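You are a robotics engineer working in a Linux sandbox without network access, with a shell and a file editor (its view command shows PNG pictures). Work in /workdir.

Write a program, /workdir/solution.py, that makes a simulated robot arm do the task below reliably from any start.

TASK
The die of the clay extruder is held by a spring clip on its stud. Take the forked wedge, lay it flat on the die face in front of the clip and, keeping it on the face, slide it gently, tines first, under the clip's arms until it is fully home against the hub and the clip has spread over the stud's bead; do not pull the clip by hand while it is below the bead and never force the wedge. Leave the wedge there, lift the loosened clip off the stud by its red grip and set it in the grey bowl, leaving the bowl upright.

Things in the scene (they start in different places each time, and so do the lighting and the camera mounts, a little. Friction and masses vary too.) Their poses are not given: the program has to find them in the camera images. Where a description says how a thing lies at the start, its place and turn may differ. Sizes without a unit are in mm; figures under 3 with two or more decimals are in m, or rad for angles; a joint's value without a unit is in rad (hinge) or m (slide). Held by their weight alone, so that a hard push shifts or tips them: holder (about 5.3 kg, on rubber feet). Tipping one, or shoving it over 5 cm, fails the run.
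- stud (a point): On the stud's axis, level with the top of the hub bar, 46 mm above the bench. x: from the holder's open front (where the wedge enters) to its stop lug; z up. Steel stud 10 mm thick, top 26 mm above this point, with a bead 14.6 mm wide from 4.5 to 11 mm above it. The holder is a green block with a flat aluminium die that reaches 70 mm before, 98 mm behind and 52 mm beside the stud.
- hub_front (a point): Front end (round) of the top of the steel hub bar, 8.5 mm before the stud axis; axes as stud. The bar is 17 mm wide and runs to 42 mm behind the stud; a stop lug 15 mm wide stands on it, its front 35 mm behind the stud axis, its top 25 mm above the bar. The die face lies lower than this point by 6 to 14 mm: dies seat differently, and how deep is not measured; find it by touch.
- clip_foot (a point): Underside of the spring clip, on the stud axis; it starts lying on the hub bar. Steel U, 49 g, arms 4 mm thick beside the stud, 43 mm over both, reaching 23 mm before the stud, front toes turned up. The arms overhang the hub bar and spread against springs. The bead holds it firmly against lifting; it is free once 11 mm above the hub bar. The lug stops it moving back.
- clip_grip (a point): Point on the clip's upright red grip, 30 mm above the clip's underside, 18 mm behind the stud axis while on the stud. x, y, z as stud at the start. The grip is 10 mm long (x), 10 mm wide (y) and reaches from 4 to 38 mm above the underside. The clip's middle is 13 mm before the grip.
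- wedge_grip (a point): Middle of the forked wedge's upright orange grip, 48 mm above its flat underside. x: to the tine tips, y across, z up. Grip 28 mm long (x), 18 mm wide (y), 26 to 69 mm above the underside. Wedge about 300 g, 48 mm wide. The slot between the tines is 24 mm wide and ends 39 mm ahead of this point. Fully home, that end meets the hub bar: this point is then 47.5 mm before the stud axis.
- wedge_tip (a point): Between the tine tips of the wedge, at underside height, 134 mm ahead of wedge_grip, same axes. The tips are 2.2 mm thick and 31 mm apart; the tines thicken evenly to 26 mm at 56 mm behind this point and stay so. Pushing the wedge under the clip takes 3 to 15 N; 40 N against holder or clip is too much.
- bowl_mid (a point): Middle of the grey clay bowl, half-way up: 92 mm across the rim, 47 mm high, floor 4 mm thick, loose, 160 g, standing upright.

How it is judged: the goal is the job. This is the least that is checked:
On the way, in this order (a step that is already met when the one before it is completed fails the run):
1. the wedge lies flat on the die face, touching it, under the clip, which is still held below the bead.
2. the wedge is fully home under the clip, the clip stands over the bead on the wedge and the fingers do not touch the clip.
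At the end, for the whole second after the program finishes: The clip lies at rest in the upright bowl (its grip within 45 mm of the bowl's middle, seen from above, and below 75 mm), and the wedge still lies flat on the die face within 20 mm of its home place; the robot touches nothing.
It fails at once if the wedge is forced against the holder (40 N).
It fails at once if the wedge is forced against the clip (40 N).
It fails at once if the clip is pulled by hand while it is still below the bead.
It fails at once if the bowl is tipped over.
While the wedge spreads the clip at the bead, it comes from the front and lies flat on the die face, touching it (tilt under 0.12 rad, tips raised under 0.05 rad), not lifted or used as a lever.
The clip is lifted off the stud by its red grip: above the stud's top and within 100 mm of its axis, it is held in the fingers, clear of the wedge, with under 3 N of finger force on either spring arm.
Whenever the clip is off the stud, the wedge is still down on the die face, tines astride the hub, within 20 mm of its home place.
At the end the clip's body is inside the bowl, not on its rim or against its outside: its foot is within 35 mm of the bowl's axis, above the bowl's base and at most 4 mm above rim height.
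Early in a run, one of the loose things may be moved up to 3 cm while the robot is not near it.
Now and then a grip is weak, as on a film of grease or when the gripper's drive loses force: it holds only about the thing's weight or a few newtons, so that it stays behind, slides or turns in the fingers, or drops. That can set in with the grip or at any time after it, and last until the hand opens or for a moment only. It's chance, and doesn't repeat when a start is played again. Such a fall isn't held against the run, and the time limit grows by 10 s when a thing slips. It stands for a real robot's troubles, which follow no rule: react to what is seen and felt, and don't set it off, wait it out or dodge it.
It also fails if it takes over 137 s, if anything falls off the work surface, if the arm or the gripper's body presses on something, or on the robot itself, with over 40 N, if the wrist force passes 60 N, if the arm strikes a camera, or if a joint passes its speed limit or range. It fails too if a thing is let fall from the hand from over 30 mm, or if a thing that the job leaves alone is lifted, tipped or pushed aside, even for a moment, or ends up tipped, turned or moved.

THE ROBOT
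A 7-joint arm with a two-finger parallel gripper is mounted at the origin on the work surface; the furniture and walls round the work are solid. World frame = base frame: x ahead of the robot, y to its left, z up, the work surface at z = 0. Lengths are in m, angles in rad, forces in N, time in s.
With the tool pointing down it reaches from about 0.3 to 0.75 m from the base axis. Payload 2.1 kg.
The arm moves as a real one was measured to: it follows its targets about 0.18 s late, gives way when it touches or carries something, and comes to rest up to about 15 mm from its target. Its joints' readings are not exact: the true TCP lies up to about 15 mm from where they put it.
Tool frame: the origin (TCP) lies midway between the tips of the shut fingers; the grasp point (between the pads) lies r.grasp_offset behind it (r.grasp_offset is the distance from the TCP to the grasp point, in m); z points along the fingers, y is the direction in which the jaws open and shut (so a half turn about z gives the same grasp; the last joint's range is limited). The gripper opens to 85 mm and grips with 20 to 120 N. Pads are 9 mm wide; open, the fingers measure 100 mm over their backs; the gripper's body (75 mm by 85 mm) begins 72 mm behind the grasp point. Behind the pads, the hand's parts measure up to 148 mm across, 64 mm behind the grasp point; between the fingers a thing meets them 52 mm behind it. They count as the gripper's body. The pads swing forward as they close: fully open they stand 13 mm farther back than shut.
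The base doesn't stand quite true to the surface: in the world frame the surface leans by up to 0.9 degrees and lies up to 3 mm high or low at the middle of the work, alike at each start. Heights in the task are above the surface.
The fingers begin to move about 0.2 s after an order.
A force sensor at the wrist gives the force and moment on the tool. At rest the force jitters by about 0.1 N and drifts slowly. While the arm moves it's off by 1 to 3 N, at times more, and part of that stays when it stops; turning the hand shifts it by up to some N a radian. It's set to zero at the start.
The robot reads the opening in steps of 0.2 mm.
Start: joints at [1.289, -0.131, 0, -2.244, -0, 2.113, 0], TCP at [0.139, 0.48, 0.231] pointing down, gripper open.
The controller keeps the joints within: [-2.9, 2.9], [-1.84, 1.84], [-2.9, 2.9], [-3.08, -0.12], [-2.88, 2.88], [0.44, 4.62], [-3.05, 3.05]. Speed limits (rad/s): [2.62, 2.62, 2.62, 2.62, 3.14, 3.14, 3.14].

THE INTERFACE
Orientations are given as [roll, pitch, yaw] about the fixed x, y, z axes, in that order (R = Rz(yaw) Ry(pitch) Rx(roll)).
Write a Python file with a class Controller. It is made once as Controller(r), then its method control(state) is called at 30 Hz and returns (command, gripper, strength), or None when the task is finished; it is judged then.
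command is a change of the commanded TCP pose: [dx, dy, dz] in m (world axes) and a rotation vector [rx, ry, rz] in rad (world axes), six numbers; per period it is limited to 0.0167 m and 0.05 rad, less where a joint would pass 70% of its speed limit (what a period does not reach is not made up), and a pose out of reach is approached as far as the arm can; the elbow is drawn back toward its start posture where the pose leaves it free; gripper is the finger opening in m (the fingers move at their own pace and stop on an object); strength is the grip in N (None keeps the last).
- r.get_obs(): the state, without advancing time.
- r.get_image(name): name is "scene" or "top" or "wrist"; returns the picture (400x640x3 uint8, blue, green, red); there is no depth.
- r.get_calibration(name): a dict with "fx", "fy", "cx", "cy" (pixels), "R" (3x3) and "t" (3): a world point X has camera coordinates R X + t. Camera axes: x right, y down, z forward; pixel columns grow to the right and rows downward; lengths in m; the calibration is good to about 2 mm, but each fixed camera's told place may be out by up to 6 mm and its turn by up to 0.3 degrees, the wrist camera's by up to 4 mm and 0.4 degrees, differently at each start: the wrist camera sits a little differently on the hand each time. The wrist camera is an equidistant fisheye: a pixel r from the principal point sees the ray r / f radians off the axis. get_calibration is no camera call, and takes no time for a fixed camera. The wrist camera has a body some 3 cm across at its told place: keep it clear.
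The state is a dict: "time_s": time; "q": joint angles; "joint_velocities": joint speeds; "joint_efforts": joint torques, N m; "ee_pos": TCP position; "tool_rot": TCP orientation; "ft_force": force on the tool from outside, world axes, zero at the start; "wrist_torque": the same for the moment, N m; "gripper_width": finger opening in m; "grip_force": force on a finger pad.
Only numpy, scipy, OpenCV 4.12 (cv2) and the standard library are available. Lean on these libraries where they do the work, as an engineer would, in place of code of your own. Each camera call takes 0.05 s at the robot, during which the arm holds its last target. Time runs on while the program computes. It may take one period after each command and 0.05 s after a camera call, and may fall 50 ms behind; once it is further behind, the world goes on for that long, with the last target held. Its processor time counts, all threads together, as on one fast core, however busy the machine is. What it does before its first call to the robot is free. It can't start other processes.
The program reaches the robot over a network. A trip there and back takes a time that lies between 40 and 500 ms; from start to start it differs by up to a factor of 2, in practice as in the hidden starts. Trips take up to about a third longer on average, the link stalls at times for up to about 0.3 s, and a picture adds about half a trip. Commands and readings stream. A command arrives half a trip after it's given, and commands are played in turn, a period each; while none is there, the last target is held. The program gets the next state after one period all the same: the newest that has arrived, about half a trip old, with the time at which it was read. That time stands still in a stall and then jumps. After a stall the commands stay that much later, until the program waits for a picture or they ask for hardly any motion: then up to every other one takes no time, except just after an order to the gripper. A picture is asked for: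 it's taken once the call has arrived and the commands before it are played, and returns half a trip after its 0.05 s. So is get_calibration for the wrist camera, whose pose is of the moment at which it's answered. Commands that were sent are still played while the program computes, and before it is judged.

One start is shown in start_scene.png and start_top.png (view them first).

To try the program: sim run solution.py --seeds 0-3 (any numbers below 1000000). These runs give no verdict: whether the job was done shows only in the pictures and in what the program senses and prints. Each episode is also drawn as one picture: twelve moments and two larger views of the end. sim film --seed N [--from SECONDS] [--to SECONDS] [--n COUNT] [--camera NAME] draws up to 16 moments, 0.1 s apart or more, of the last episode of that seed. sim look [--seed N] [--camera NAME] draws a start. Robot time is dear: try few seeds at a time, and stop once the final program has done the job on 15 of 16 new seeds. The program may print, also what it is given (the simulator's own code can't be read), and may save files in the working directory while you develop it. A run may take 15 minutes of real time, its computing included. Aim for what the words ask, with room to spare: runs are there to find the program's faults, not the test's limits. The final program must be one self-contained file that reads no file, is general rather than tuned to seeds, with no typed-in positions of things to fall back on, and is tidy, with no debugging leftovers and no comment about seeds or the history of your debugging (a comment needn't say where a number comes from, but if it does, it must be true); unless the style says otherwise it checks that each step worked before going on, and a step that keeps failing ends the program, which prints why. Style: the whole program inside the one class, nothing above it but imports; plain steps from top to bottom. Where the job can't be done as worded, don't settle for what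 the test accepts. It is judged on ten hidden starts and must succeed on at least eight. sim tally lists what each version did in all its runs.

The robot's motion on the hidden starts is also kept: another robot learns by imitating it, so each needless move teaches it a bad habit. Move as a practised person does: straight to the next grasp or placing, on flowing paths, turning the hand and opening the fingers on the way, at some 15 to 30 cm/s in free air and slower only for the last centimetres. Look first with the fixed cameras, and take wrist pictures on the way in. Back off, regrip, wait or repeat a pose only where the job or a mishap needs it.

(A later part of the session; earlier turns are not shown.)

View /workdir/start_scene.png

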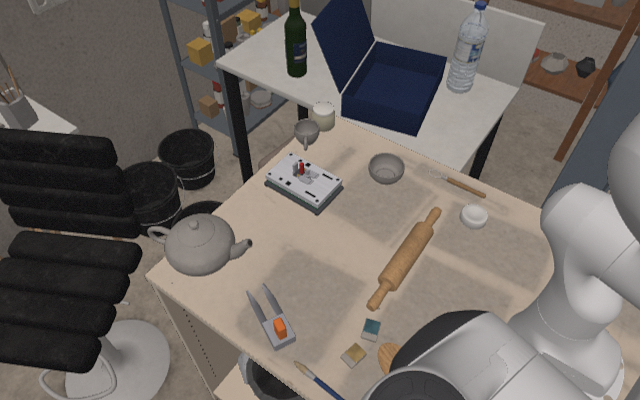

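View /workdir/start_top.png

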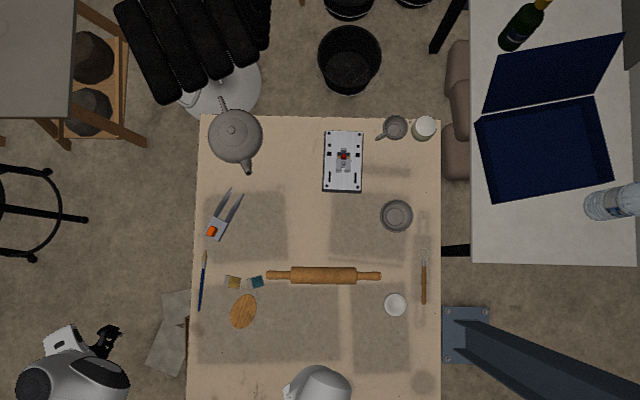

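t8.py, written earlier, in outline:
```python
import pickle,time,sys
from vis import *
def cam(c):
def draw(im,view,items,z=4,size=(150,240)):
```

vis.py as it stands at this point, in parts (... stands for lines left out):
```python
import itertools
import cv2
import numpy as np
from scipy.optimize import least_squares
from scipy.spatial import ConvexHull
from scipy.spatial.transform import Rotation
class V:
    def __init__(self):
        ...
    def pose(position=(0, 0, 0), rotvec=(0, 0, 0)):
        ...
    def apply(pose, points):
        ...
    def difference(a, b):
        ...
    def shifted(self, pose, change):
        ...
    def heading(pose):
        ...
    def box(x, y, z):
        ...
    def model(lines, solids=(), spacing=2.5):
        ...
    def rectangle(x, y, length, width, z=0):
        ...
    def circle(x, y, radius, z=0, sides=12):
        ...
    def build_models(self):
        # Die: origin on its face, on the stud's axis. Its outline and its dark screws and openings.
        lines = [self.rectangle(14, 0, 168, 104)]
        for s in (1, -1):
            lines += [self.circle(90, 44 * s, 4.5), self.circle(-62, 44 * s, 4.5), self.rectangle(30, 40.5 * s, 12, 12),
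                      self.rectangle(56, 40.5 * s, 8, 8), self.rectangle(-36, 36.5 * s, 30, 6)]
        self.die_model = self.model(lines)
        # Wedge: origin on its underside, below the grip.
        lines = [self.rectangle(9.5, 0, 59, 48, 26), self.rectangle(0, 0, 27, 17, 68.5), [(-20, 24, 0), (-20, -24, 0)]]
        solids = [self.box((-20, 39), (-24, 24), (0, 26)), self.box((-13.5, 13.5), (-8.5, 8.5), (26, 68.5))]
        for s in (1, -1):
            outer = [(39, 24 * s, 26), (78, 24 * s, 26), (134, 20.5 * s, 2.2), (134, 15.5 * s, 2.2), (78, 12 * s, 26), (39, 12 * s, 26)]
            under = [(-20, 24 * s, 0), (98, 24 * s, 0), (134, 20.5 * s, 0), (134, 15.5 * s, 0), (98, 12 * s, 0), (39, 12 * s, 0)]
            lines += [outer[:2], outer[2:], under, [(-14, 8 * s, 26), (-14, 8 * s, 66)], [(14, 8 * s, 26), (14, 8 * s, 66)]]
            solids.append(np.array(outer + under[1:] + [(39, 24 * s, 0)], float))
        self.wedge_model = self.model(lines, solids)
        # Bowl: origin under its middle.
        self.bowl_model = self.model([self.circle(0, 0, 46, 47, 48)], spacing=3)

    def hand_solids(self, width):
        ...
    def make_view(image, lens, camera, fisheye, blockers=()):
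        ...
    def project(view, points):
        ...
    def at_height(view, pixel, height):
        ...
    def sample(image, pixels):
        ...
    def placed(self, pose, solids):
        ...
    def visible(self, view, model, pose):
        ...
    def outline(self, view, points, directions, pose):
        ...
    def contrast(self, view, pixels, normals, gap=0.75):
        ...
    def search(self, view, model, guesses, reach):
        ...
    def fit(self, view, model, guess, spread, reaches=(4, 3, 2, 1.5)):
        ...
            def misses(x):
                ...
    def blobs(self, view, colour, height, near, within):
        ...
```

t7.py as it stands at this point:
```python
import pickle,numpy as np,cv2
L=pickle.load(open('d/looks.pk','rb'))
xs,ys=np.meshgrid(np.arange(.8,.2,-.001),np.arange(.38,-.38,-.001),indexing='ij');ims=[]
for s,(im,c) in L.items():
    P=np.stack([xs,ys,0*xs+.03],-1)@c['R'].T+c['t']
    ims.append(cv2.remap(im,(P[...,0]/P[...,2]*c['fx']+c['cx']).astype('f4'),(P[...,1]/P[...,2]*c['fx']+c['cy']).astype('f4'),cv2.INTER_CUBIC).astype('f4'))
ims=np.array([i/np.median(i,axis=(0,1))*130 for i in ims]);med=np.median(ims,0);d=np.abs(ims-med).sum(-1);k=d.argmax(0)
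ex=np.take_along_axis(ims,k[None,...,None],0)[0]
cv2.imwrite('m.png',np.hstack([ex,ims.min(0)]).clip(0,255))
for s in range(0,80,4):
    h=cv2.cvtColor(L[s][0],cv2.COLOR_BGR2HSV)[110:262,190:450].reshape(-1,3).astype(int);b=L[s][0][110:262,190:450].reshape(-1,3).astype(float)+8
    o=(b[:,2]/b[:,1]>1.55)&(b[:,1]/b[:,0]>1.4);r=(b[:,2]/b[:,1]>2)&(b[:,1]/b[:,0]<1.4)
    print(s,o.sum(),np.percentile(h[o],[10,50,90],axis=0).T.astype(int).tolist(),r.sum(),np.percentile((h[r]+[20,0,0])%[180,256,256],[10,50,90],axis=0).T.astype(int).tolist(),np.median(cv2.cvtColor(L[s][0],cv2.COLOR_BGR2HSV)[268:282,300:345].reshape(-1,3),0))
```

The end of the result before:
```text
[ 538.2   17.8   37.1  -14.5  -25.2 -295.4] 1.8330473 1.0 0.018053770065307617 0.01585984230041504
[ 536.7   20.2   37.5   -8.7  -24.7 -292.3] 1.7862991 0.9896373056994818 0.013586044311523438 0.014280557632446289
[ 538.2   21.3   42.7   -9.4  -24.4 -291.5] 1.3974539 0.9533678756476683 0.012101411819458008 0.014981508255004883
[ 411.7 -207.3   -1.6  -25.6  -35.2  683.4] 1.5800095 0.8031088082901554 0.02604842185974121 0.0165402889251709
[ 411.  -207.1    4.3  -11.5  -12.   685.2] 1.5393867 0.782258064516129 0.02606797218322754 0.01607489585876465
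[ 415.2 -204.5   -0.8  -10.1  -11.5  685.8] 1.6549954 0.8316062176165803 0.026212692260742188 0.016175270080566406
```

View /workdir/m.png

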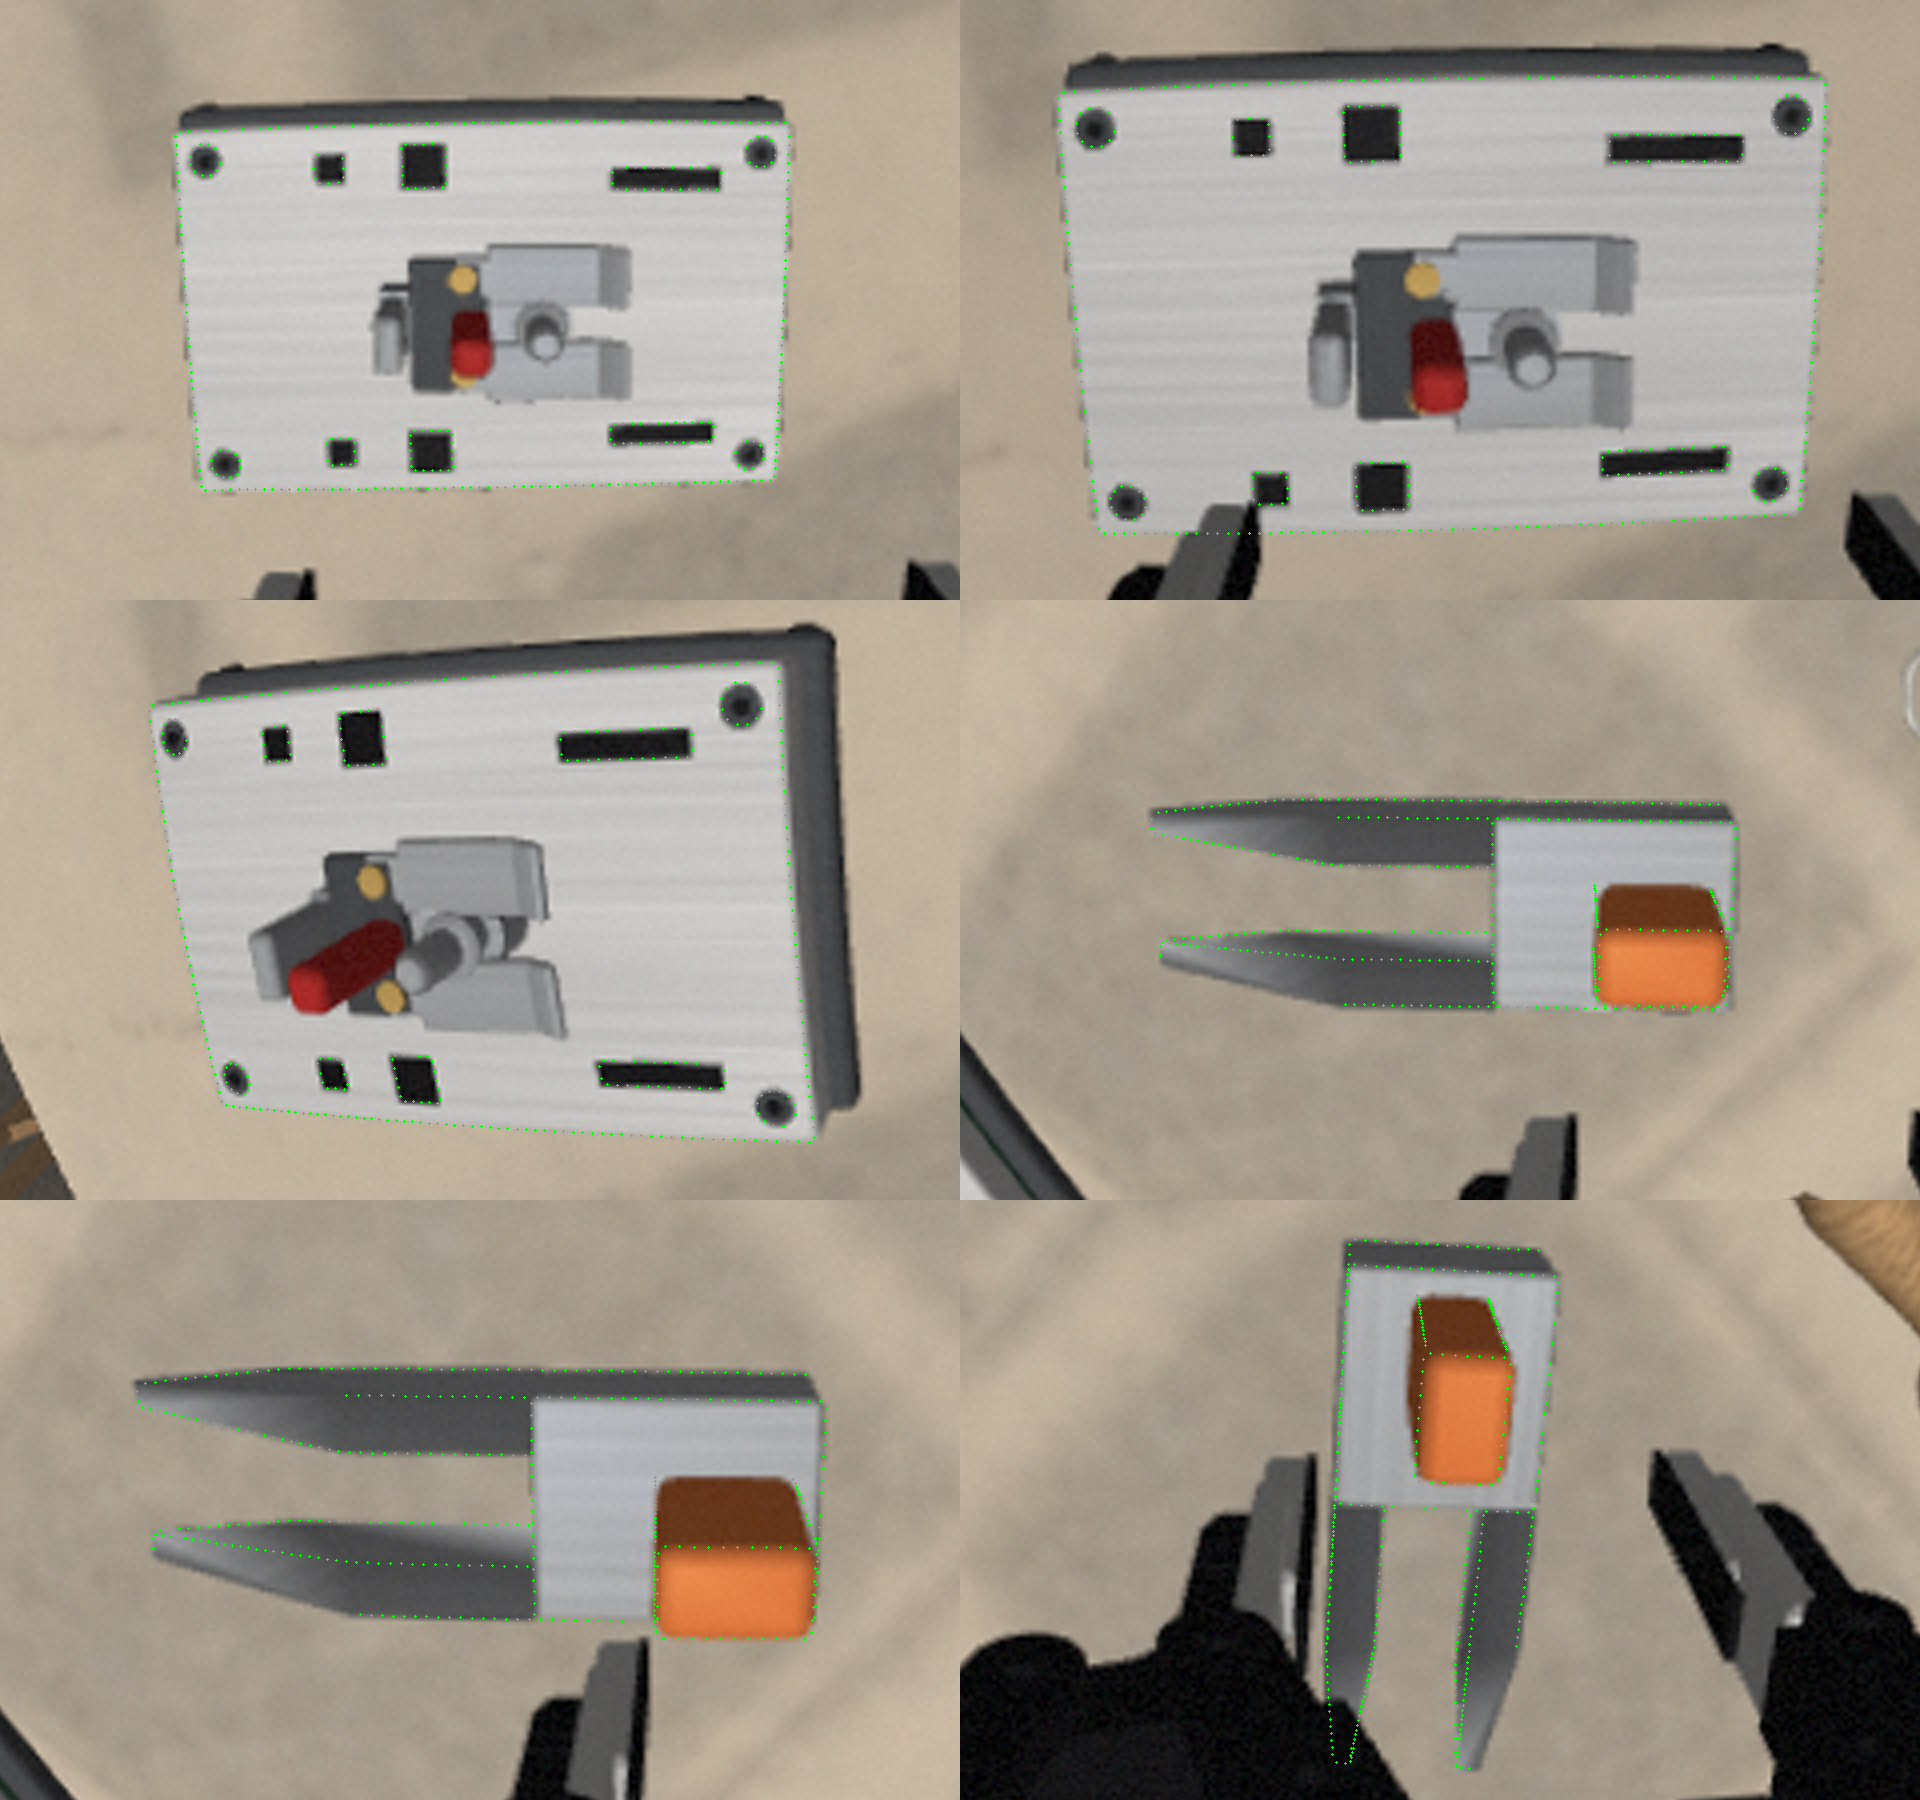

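```bash
cd /workdir; python3 - <<'E'
s=open('vis.py').read()
s=s.replace("lines += [outer[:2], outer[2:], under,","lines += [outer, under,")
s+='''
    # ------------------------------------------------------------------ finding the things

    def level(self, point, height, heading):
        return self.pose([point[0], point[1], height], [0, 0, heading])

    def find_die(self, view, near, within, headings):
        guesses = [self.level(p, 0.036, a) @ self.pose([-0.018, 0, 0])
                   for p in self.blobs(view, "red", 0.072, near, within)[:3] for a in headings]
        if not guesses:
            return None
        _, guess = self.search(view, self.die_model, guesses, 7.5 if view["fisheye"] else 1.5)
        spread = [0.01, 0.01, 0.01, 0.03, 0.03, 0.05] if view["fisheye"] else [0.005, 0.005, 1e-4, 1e-4, 1e-4, 0.05]
        die, found = self.fit(view, self.die_model, guess, np.array(spread), (4, 3, 2, 1.5) if view["fisheye"] else (2, 1.5))
        self.dbg=found
        return die if found > 0.5 else None

    def find_wedge(self, view, near, within, headings):
        guesses = [self.level(p, 0, a) for p in self.blobs(view, "orange", 0.058, near, within)[:2] for a in headings]
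        if not guesses:
            return None
        _, guess = self.search(view, self.wedge_model, guesses, 7.5 if view["fisheye"] else 1.5)
        spread = [0.01, 0.01, 0.01, 0.03, 0.03, 0.05] if view["fisheye"] else [0.005, 0.005, 1e-4, 1e-4, 1e-4, 0.05]
        die, found = self.fit(view, self.wedge_model, guess, np.array(spread), (4, 3, 2, 1.5) if view["fisheye"] else (2, 1.5))
        self.dbg=found
        return die if found > 0.4 else None

    def find_bowl(self, view, near, within):
        """The bowl is a ring of its rim's size that is greyer and darker inside than outside, nearly all the way round."""
        step = 0.002
        axis = np.arange(-within - 0.056, within + 0.056, step)
        grid = np.stack(np.meshgrid(near[0] + axis, near[1] + axis, [0.047], indexing="ij"), -1)[:, :, 0]
        red = self.sample(view["smooth"], self.project(view, grid))[..., 2]
        size, margin = len(axis), 28
        shifted = lambda r, a: red[margin + round(r / step * np.cos(a)):, margin + round(r / step * np.sin(a)):][:size - 2 * margin, :size - 2 * margin]
        score = np.mean([np.clip(shifted(0.050, a) - shifted(0.041, a), -1, 1) - 0.7 * np.clip(np.abs(shifted(0.050, a) - shifted(0.056, a)), 0, 1)
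                         for a in np.linspace(0, 2 * np.pi, 40, endpoint=False)], axis=0)
        best = np.unravel_index(score.argmax(), score.shape)
        s2=score.copy();cv2.circle(s2,(int(best[1]),int(best[0])),12,0,-1);self.dbg=(score.max(),s2.max())
        return self.level(grid[best[0] + margin, best[1] + margin], 0, 0)
'''
open('vis.py','w').write(s)
E
cat > t9.py <<'E'
from t8 import *
L=pickle.load(open('d/looks.pk','rb'));out=[];near=np.array([.52,0])
for s,(im,c) in L.items():
    t0=time.time();view=v.make_view(im,c,cam(c),False)
    D=v.find_die(view,near,.35,np.arange(-1.2,1.21,.06));a=v.dbg;Wd=v.find_wedge(view,near,.42,np.arange(-3.14,3.14,.06));b=v.dbg;B=v.find_bowl(view,near,.34)
    if D is None or Wd is None: print(s,'FAIL',a,b);continue
    heel=v.apply(D,[[-.184,.024,0],[-.184,-.024,0]])
    print(s,sh(D)[[0,1,5]],sh(Wd)[[0,1,5]],sh(B)[:2],'%.2f %.2f %.2f %.2f t%.2f'%(a,b,*v.dbg,time.time()-t0),'heel %.0f'%(heel[:,0].min()*1e3), 'bowl in die',v.apply(np.linalg.inv(D),B[:3,3])[:2]*1e3)
    out.append((heel[:,0].min(),cv2.putText(draw(im,view,[(v.die_model,D),(v.wedge_model,Wd),(v.bowl_model,B)],2,(190,250)),str(s),(5,30),0,1,(0,0,255),2)))
out=[o[1] for o in sorted(out,key=lambda o:o[0])]
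cv2.imwrite('m.png',np.vstack([np.hstack(out[i:i+4]) for i in(0,4,8)]))
E
python3 t9.py
```

View /workdir/m.png

```text
0 [ 531.6   23.  -296.1] [ 400.6 -213.3  705.1] [476. 242.] 0.97 0.88 0.91 0.37 t0.14 heel 349 bowl in die [-117.1  193.3]
1 [522.7  66.4 258.6] [ 410.6  299.4 -288.4] [ 442. -136.] 0.90 0.87 0.90 0.32 t0.17 heel 339 bowl in die [-129.8 -175. ]
2 [ 603.1   78.2 -243.3] [ 448.6 -207.4  199.3] [456. 222.] 0.95 0.92 0.89 0.37 t0.17 heel 419 bowl in die [-177.4  104.1]
3 [ 558.9 -119.1   49.4] [ 451.5 -271.  -168.4] [412. 270.] 0.92 0.96 0.85 0.31 t0.17 heel 374 bowl in die [-127.5  395.9]
4 [ 638.7    1.2 -254.7] [ 401.6  168.7 -145.7] [444. -96.] 0.94 0.94 0.94 0.33 t0.18 heel 455 bowl in die [-163.9 -143.1]
5 [ 617.9  -47.  -131.3] [400.7 170.5  86.8] [ 584. -246.] 0.93 0.93 0.86 0.35 t0.17 heel 432 bowl in die [  -7.5 -201.7]
6 [590.9  61.2 -75.7] [ 372.9  238.8 -366. ] [ 544. -204.] 0.92 0.93 0.87 0.36 t0.11 heel 406 bowl in die [ -26.7 -268. ]
7 [ 539.6   59.3 -167.3] [433.5 292.3 -28.1] [ 478. -272.] 0.93 0.90 0.85 0.37 t0.17 heel 354 bowl in die [  -5.6 -337. ]
8 [519.1   8.6 170.8] [423.3 257.8  -9.2] [ 438. -176.] 0.96 0.96 0.92 0.37 t0.17 heel 334 bowl in die [-111.3 -168.1]
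9 [604.5   8.7 169.8] [ 393.8 -203.1 -537. ] [550. 140.] 0.89 0.93 0.89 0.35 t0.11 heel 419 bowl in die [-31.5 138.7]
10 [ 558.6  -82.8 -214.7] [ 473.6 -249.  -209.2] [424. 164.] 0.96 0.94 0.92 0.31 t0.11 heel 374 bowl in die [-184.1  212.5]
11 [ 605.2   -3.5 -288.7] [ 419.3 -152.8  473.4] [514. 148.] 0.91 0.86 0.86 0.36 t0.11 heel 422 bowl in die [-130.5  119.3]
12 [ 495.1  141.4 -197. ] [ 396.7 -154.8 -345.3] [440. 288.] 0.94 0.92 0.86 0.33 t0.18 heel 310 bowl in die [-82.7 133. ]
13 [ 569.7   40.9 -145.2] [ 454.  -161.9 -660.7] [538. 268.] 0.93 0.97 0.88 0.30 t0.11 heel 384 bowl in die [-64.3 220.1]
14 [554.3  66.6 220.1] [ 397.2 -195.   287.7] [386. 290.] 0.93 0.94 0.86 0.42 t0.17 heel 370 bowl in die [-115.5  254.7]
15 [ 647.1  -35.3 -283.4] [ 403.  -178.6 -150.5] [452. 188.] 0.91 0.91 0.94 0.34 t0.11 heel 464 bowl in die [-249.7  159.8]
16 [569.6   9.4 -99.6] [ 424.5 -145.8 -238.3] [402. 260.] 0.90 0.96 0.89 0.34 t0.17 heel 384 bowl in die [-191.7  232.7]
17 [651.  -39.6 -79.9] [ 548.  -210.2 -328.5] [530. 184.] 0.93 0.96 0.91 0.33 t0.11 heel 466 bowl in die [-138.4  213.2]
18 [ 637.2   86.1 -253.1] [451.3 209.3 359.7] [ 518. -174.] 0.93 0.94 0.89 0.36 t0.17 heel 453 bowl in die [ -50.3 -281.6]
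19 [ 510.9   97.7 -267.8] [355.  311.6 -99.8] [ 478. -122.] 0.94 0.90 0.92 0.36 t0.18 heel 327 bowl in die [  26.4 -220.6]
20 [627.8   8.9   8.3] [ 383.3  332.7 -208.4] [ 504. -198.] 0.90 0.72 0.82 0.34 t0.18 heel 444 bowl in die [-125.5 -205.9]
21 [ 573.5    3.  -243.5] [ 492.2 -306.3  563.1] [520. 188.] 0.90 0.84 0.90 0.40 t0.17 heel 389 bowl in die [-96.5 166.7]
22 [ 530.3 -128.    90.1] [ 411.4 -310.3  127.6] [494. 288.] 0.95 0.85 0.81 0.33 t0.18 heel 345 bowl in die [  1.2 417.6]
23 [ 566.2   41.7 -235.5] [ 429.3  283.  -582.3] [ 400. -220.] 0.95 0.87 0.87 0.30 t0.11 heel 382 bowl in die [-100.6 -293.3]
24 [588.7  44.5   0.9] [408.2 176.8 149.4] [ 500. -262.] 0.94 0.94 0.84 0.30 t0.17 heel 405 bowl in die [ -89.  -306.4]
25 [507.1   2.6 -82.1] [ 393.2 -191.5 -434.7] [446. 182.] 0.94 0.94 0.91 0.32 t0.11 heel 322 bowl in die [-75.6 173.8]
26 [550.4   6.6 125.8] [ 481.4 -218.4  789.9] [454. 188.] 0.94 0.98 0.93 0.32 t0.11 heel 365 bowl in die [-72.9 192. ]
27 [ 610.   -51.  -118.9] [479.6  71.6 444. ] [ 410. -226.] 0.89 1.00 0.88 0.37 t0.17 heel 424 bowl in die [-177.8 -197.5]
28 [ 598.   -36.1 -285.6] [ 523.8 -227.8  667. ] [542. 122.] 0.94 0.88 0.89 0.34 t0.11 heel 415 bowl in die [-98.2 135.9]
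29 [ 544.3   -0.8 -144.1] [443.1 223.5 720.4] [ 476. -192.] 0.93 0.93 0.87 0.32 t0.17 heel 359 bowl in die [ -40.1 -199. ]
30 [521.5 -31.4  51.8] [ 402.5 -250.9  328.7] [410. 192.] 0.89 0.93 0.91 0.35 t0.18 heel 336 bowl in die [-99.7 228.9]
31 [626.2  -5.5 -34.2] [ 530.  -159.4  235.8] [514. 240.] 0.92 0.92 0.87 0.35 t0.17 heel 441 bowl in die [-120.5  241.5]
32 [ 481.4  -90.7 -111.2] [374.6 259.9 -10.1] [ 428. -228.] 0.95 0.91 0.89 0.32 t0.18 heel 296 bowl in die [ -37.8 -142.4]
33 [ 508.   112.1 -147.2] [ 361.5  325.1 -103.8] [ 424. -218.] 0.94 0.79 0.90 0.29 t0.17 heel 322 bowl in die [ -34.7 -338.9]
34 [539.1  71.8  85.6] [ 453.  -244.1  316.4] [460. 280.] 0.96 0.94 0.87 0.32 t0.11 heel 354 bowl in die [-61.  214.2]
35 [522.7 -24.8 265. ] [ 421.8 -291.9  267.9] [472. 130.] 0.95 0.85 0.92 0.34 t0.11 heel 339 bowl in die [ -8.4 162.7]
36 [575.8 -88.4 -63.7] [423.1 137.4 -44.4] [ 446. -204.] 0.93 0.96 0.90 0.35 t0.11 heel 391 bowl in die [-122.2 -123.6]
37 [511.3  95.5 118.1] [ 426.1 -139.2 -115.3] [426. 298.] 0.95 0.97 0.82 0.35 t0.17 heel 326 bowl in die [-60.8 211.1]
38 [633.2  -9.3  94.6] [442.8 163.4 155.1] [ 456. -268.] 0.87 0.96 0.84 0.39 t0.11 heel 448 bowl in die [-200.8 -240.8]
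39 [ 554.8  -16.9 -119.3] [ 411.7 -144.8 -322. ] [394. 280.] 0.96 0.90 0.84 0.31 t0.17 heel 369 bowl in die [-195.   275.6]
40 [ 596.4   23.1 -263.3] [418.6 184.5  46.6] [ 402. -198.] 0.92 0.96 0.88 0.35 t0.12 heel 412 bowl in die [-130.1 -264.1]
41 [605.8  71.6 195. ] [ 391.4 -230.6 -421.7] [528. 242.] 0.95 0.91 0.87 0.30 t0.11 heel 421 bowl in die [-43.3 182.3]
42 [521.2 -87.1 118.1] [414.9 145.  -24.2] [ 470. -222.] 0.95 0.97 0.88 0.35 t0.11 heel 336 bowl in die [ -66.7 -127.9]
43 [574.6 -23.7 201.1] [ 413.  -179.2 -446.1] [442. 228.] 0.95 0.98 0.91 0.32 t0.18 heel 390 bowl in die [-79.7 273.1]
44 [519.8 -66.8 276.3] [401.2 237.5 724.3] [ 452. -276.] 0.93 0.91 0.80 0.33 t0.17 heel 336 bowl in die [-122.3 -182.8]
45 [510.2  50.7 182. ] [424.1 240.  168.2] [ 442. -214.] 0.96 0.94 0.89 0.29 t0.18 heel 325 bowl in die [-114.9 -248. ]
46 [527.8 -90.3  70.6] [ 417.7 -223.1  103.6] [488. 138.] 0.96 0.90 0.89 0.30 t0.17 heel 343 bowl in die [-23.6 230.6]
47 [ 522.7   33.  -242.4] [ 417.  -293.3   57.7] [476. 172.] 0.93 0.86 0.92 0.35 t0.17 heel 338 bowl in die [-78.7 123.8]
48 [578.3  57.2 114.8] [ 447.8 -193.5  -89.1] [416. 288.] 0.93 0.93 0.84 0.34 t0.17 heel 393 bowl in die [-134.8  247.9]
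49 [499.2  24.8  67.4] [ 396.4 -156.9  100.2] [442. 208.] 0.96 0.92 0.94 0.36 t0.11 heel 314 bowl in die [-44.7 186.7]
50 [569.9  14.8 282.3] [485.7 226.2 -80.6] [ 464. -122.] 0.94 0.88 0.92 0.31 t0.17 heel 387 bowl in die [-139.8 -101.8]
51 [ 542.9  -48.5 -173.2] [ 452.6  209.4 -385.2] [ 404. -206.] 0.92 0.89 0.87 0.35 t0.17 heel 357 bowl in die [-109.7 -179.1]
52 [ 561.6   31.7 -302.1] [ 489.9  238.8 -638.5] [ 452. -228.] 0.94 0.92 0.90 0.32 t0.17 heel 379 bowl in die [ -27.4 -280.6]
53 [484.  -97.4 256.2] [398.8 187.1  48.8] [ 448. -268.] 0.95 0.89 0.83 0.30 t0.17 heel 300 bowl in die [ -78. -156.]
54 [547.4  30.5  42.5] [ 459.1 -234.7 -238.9] [398. 200.] 0.94 0.98 0.89 0.33 t0.11 heel 363 bowl in die [-142.1  175.7]
55 [ 587.5   51.1 -165.3] [ 402.   229.2 -562.8] [ 554. -270.] 0.94 0.93 0.83 0.32 t0.17 heel 402 bowl in die [  19.8 -322.2]
56 [640.1 -62.1 128.7] [533.2  94.3 201.2] [ 482. -150.] 0.91 0.99 0.92 0.37 t0.17 heel 455 bowl in die [-168.1  -66.9]
57 [ 631.1   41.8 -100.5] [426.8 113.3 414.1] [ 530. -250.] 0.94 0.98 0.86 0.35 t0.17 heel 446 bowl in die [ -71.3 -300.4]
58 [ 490.7    4.7 -178.1] [ 400.5 -177.7  410.9] [422. 162.] 0.95 0.92 0.94 0.30 t0.11 heel 305 bowl in die [-95.5 142.6]
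59 [528.7 121.3 -74.6] [ 438.2 -102.9 -116.4] [486. 274.] 0.92 0.92 0.82 0.36 t0.18 heel 343 bowl in die [-54. 149.]
60 [ 500.4 -140.9  293.1] [ 409.7 -301.1  137.7] [400. 150.] 0.95 0.87 0.89 0.32 t0.11 heel 317 bowl in die [-12.1 307.5]
61 [492.3 -69.4 120.7] [403.8 172.7 -82.2] [ 438. -204.] 0.94 0.92 0.86 0.35 t0.11 heel 307 bowl in die [ -70.1 -127.1]
62 [ 577.7   46.7 -132.5] [ 473.4  278.8 -531.6] [ 530. -218.] 0.95 0.85 0.91 0.32 t0.17 heel 392 bowl in die [ -12.3 -268.7]
63 [562.4 -74.4  -0. ] [ 405.8 -214.  -179. ] [532. 254.] 0.95 0.92 0.90 0.32 t0.11 heel 378 bowl in die [-30.4 328.4]
64 [ 533.7   85.8 -109.7] [ 416.  -121.7  220.1] [390. 204.] 0.94 0.90 0.90 0.37 t0.17 heel 348 bowl in die [-155.8  101.8]
65 [ 505.7   10.5 -168.3] [ 395.5 -185.   803.1] [440. 274.] 0.95 0.90 0.87 0.30 t0.17 heel 320 bowl in die [-108.9  248.8]
66 [638.1 -57.   71.4] [ 399.9  154.3 -733.4] [ 406. -182.] 0.94 0.95 0.86 0.35 t0.18 heel 453 bowl in die [-240.4 -108.1]
67 [ 557.3  -76.6 -126.1] [ 412.2 -300.4  316.5] [430. 218.] 0.94 0.89 0.91 0.34 t0.17 heel 372 bowl in die [-163.3  276.2]
68 [516.7   3.1  71.8] [421.7 189.9 415.5] [ 460. -128.] 0.97 0.90 0.94 0.30 t0.11 heel 331 bowl in die [ -66.  -126.7]
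69 [567.4  14.6 132.4] [ 439.1 -247.7  470.2] [502. 286.] 0.89 0.90 0.86 0.36 t0.11 heel 382 bowl in die [-29.  277.7]
70 [595.9 -46.4 277.7] [ 497.2  144.3 -429.1] [ 478. -178.] 0.95 0.96 0.90 0.33 t0.11 heel 412 bowl in die [-149.4  -94.2]
71 [528.2  47.7  75.2] [ 391.  -215.8   24.3] [444. 254.] 0.93 0.91 0.93 0.34 t0.11 heel 343 bowl in die [-68.5 212.1]
72 [ 541.8   24.5 -233.5] [ 413.1 -258.5   54. ] [498. 238.] 0.93 0.85 0.90 0.35 t0.11 heel 357 bowl in die [-92.  197.5]
73 [497.5 -99.5 287.9] [396.4 240.3  -5.3] [ 460. -250.] 0.93 0.94 0.86 0.38 t0.18 heel 314 bowl in die [ -78.7 -133.7]
74 [612.  -11.1 101.1] [ 481.   184.  -209.2] [ 514. -270.] 0.93 0.93 0.86 0.37 t0.17 heel 427 bowl in die [-123.6 -247.7]
75 [524.6 -63.2 108.3] [ 406.4 -230.2 -614.4] [464. 194.] 0.94 0.91 0.90 0.34 t0.17 heel 339 bowl in die [-32.5 262.2]
76 [596.9 -38.6 129.6] [ 441.2 -156.  -136.4] [522. 190.] 0.94 0.94 0.88 0.32 t0.18 heel 411 bowl in die [-44.7 236.4]
77 [ 595.8  -22.9 -105. ] [ 497.6 -206.  -246.2] [402. 214.] 0.92 0.93 0.87 0.31 t0.17 heel 410 bowl in die [-217.6  215.3]
78 [609.8  28.5 196.8] [ 453.1 -152.9  159.9] [504. 292.] 0.92 0.95 0.84 0.30 t0.17 heel 425 bowl in die [-52.2 279.1]
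79 [ 638.9   79.3 -284.5] [ 500.1 -109.9   10.8] [404. 234.] 0.94 0.93 0.90 0.36 t0.11 heel 456 bowl in die [-268.9   82.6]
```

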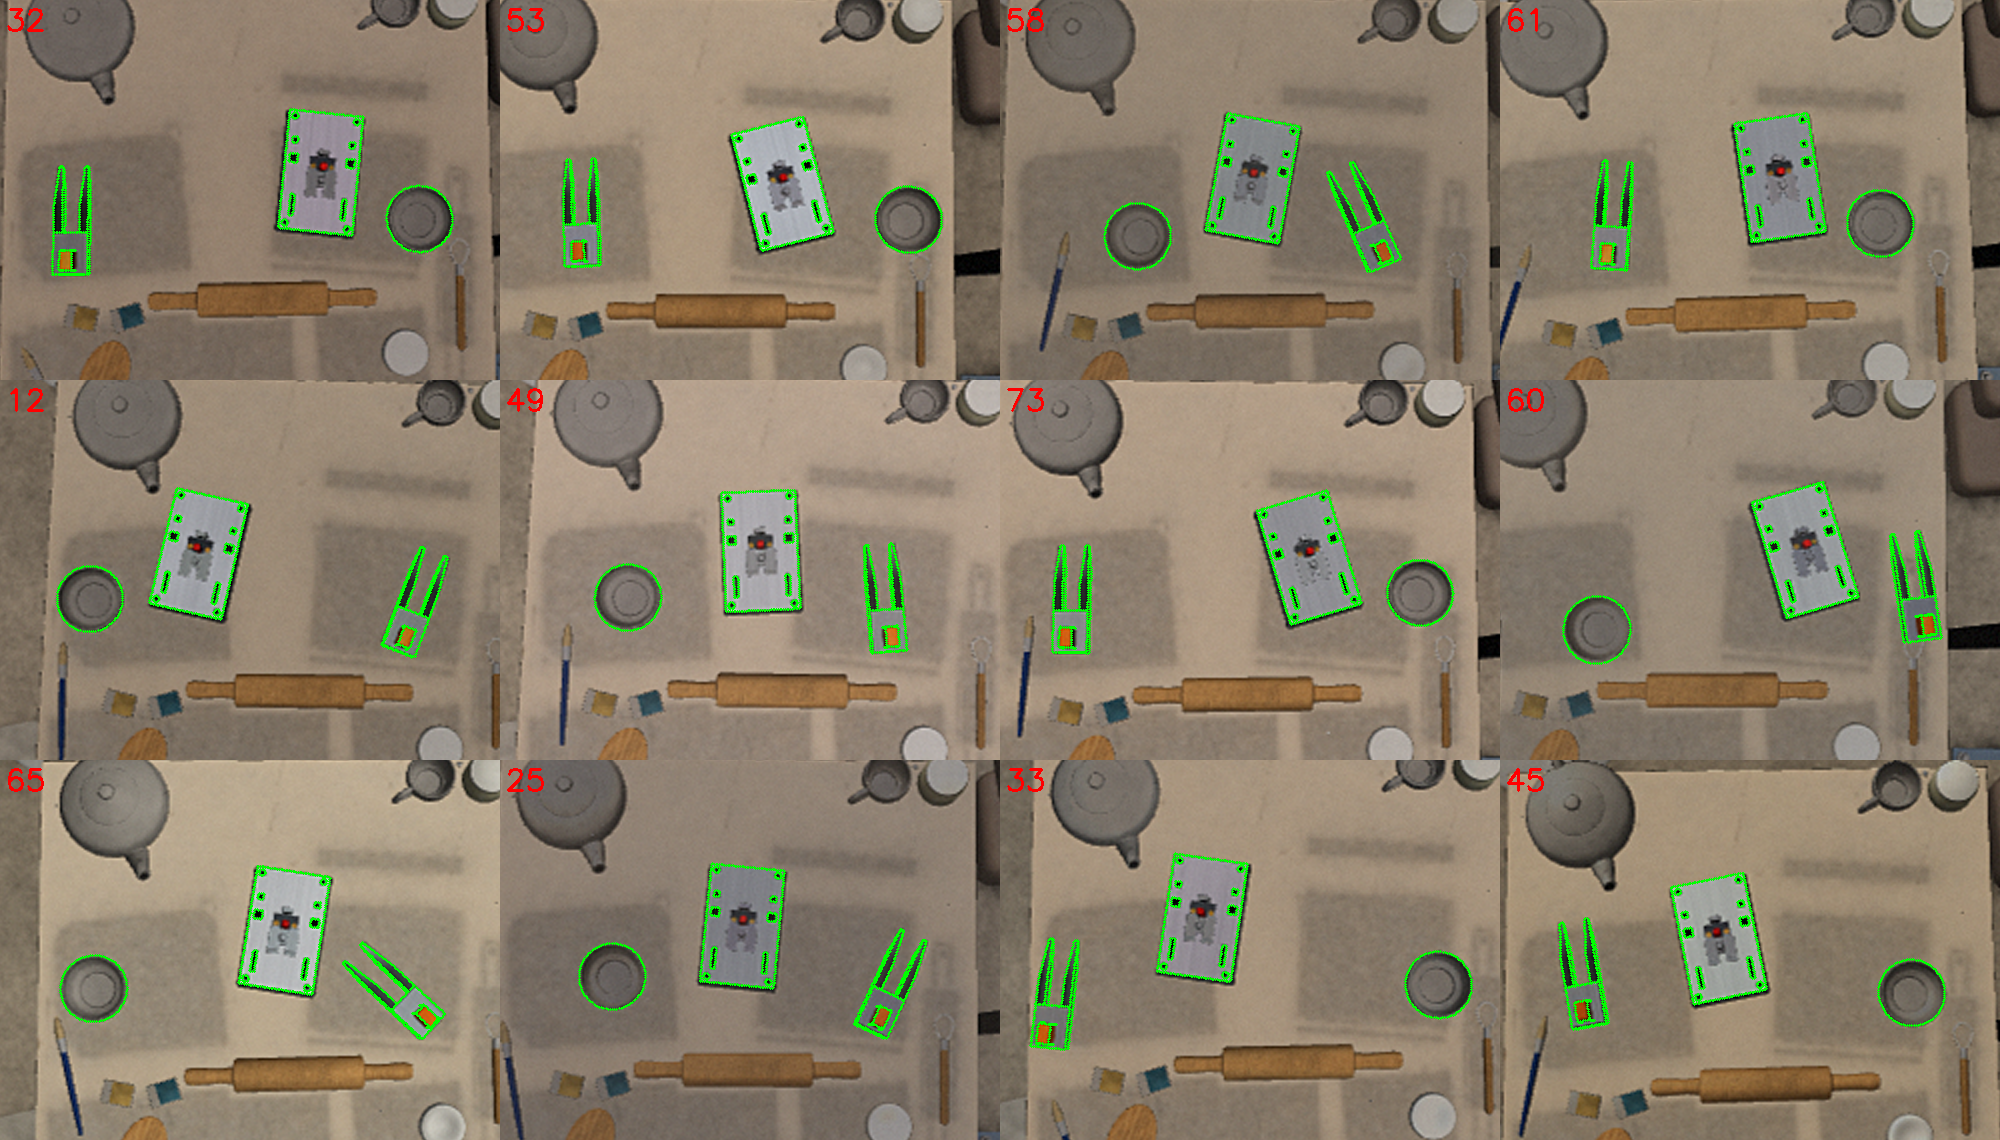

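```bash
cd /workdir; for s in 50 62 32 56; do p=$(sim look --seed $s --camera scene | awk '{print $2}'); mv $p looks/scene_$s.png; done
cat > t10.py <<'E'
from t8 import *
z=lambda im:cv2.resize(im,(500,400),interpolation=cv2.INTER_CUBIC)
S=(50,62,32,56)
cv2.imwrite('m.png',np.vstack([np.hstack([z(cv2.imread(f'looks/top_{s}.png')[100:300,190:440]) for s in S]),np.hstack([z(cv2.imread(f'looks/scene_{s}.png')[110:350,130:430]) for s in S])]))
out=[]
for f in('d/p1.pk','d/p2.pk'):
  log,pics=pickle.load(open(f,'rb'))
  for n,im,c,st in pics:
    if n!='wrist':continue
    H=v.pose(st['ee_pos'],Rotation.from_euler('xyz',st['tool_rot']).as_rotvec());M=np.linalg.inv(H)@cam(c)
    w=st['gripper_width']*500
    if w<5: continue
    lines=[];sol=[]
    for s in(1,-1):
        lines+=[[(-4.5,s*(w+6),0),(-4.5,s*w,0),(4.5,s*w,0),(4.5,s*w,-30)]];sol+=[v.box((-4.5,4.5),(s*w,s*(w+6)),(-37,0))]
    m=v.model(lines,sol,1);view=v.make_view(im,c,M,True);back=56.7-np.sqrt(57**2-(w-6)**2)
    s,T=v.search(view,m,[v.pose([0,0,-back/1e3])],7.5)
    T,fo=v.fit(view,m,T,np.array([.004,.004,.004,1e-5,1e-5,1e-5]));print(round(w*2,1),sh(T)[:3]+[0,0,back],round(fo,2));out.append(draw(im,view,[(m,T)],4,(80,240)))
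cv2.imwrite('m2.png',np.vstack([np.hstack([out[i],out[j]]) for i,j in((0,1),(3,4),(8,9),(11,13))]))
# pin: tangent planes from two wrist views
log,pics=pickle.load(open('d/p1.pk','rb'));W=[p for p in pics if p[0]=='wrist']
for k,row in((1,100),(3,90)):
    _,im,c,st=W[k];view=v.make_view(im,c,cam(c),True);s=view['hsv'][row,:,1];i=np.where(s[300:550]>105)[0]+300
    print(view['camera'][:3,3]*1e3,[v.at_height(view,np.array([u,row]),.0225)*1e3 for u in(i[0]-.5,i[-1]+.5)])
E
python3 t10.py
```

View /workdir/m.png

View /workdir/m2.png

```text
85.4 [ 0.3 -1.7 -1.9] 1.0
85.0 [ 0.2 -1.7 -2.2] 1.0
85.0 [ 0.4 -1.7 -2.1] 1.0
28.0 [ 1.1 -2.1 -0.3] 1.0
50.0 [ 0.  -1.8 -2.8] 1.0
50.0 [-0.1 -1.6 -2.9] 1.0
50.0 [-0.1 -1.6 -2.9] 1.0
85.4 [-0.1  2.2 -1. ] 1.0
50.0 [-0.3  2.3 -1.5] 1.0
50.0 [-0.2  2.3 -1.5] 1.0
50.0 [-0.2  2.2 -1.5] 1.0
50.0 [-0.1  2.2 -1.6] 0.98
50.0 [-0.3  2.3 -1.6] 1.0
50.0 [-0.2  2.2 -1.6] 1.0
[524.3 -53.8 371.7] [array([348.2, -28.6,  22.5]), array([294. , -17.6,  22.5])]
[381.9  -6.6 278.3] [array([345. , -16.4,  22.5]), array([296.8,  -5. ,  22.5])]
```

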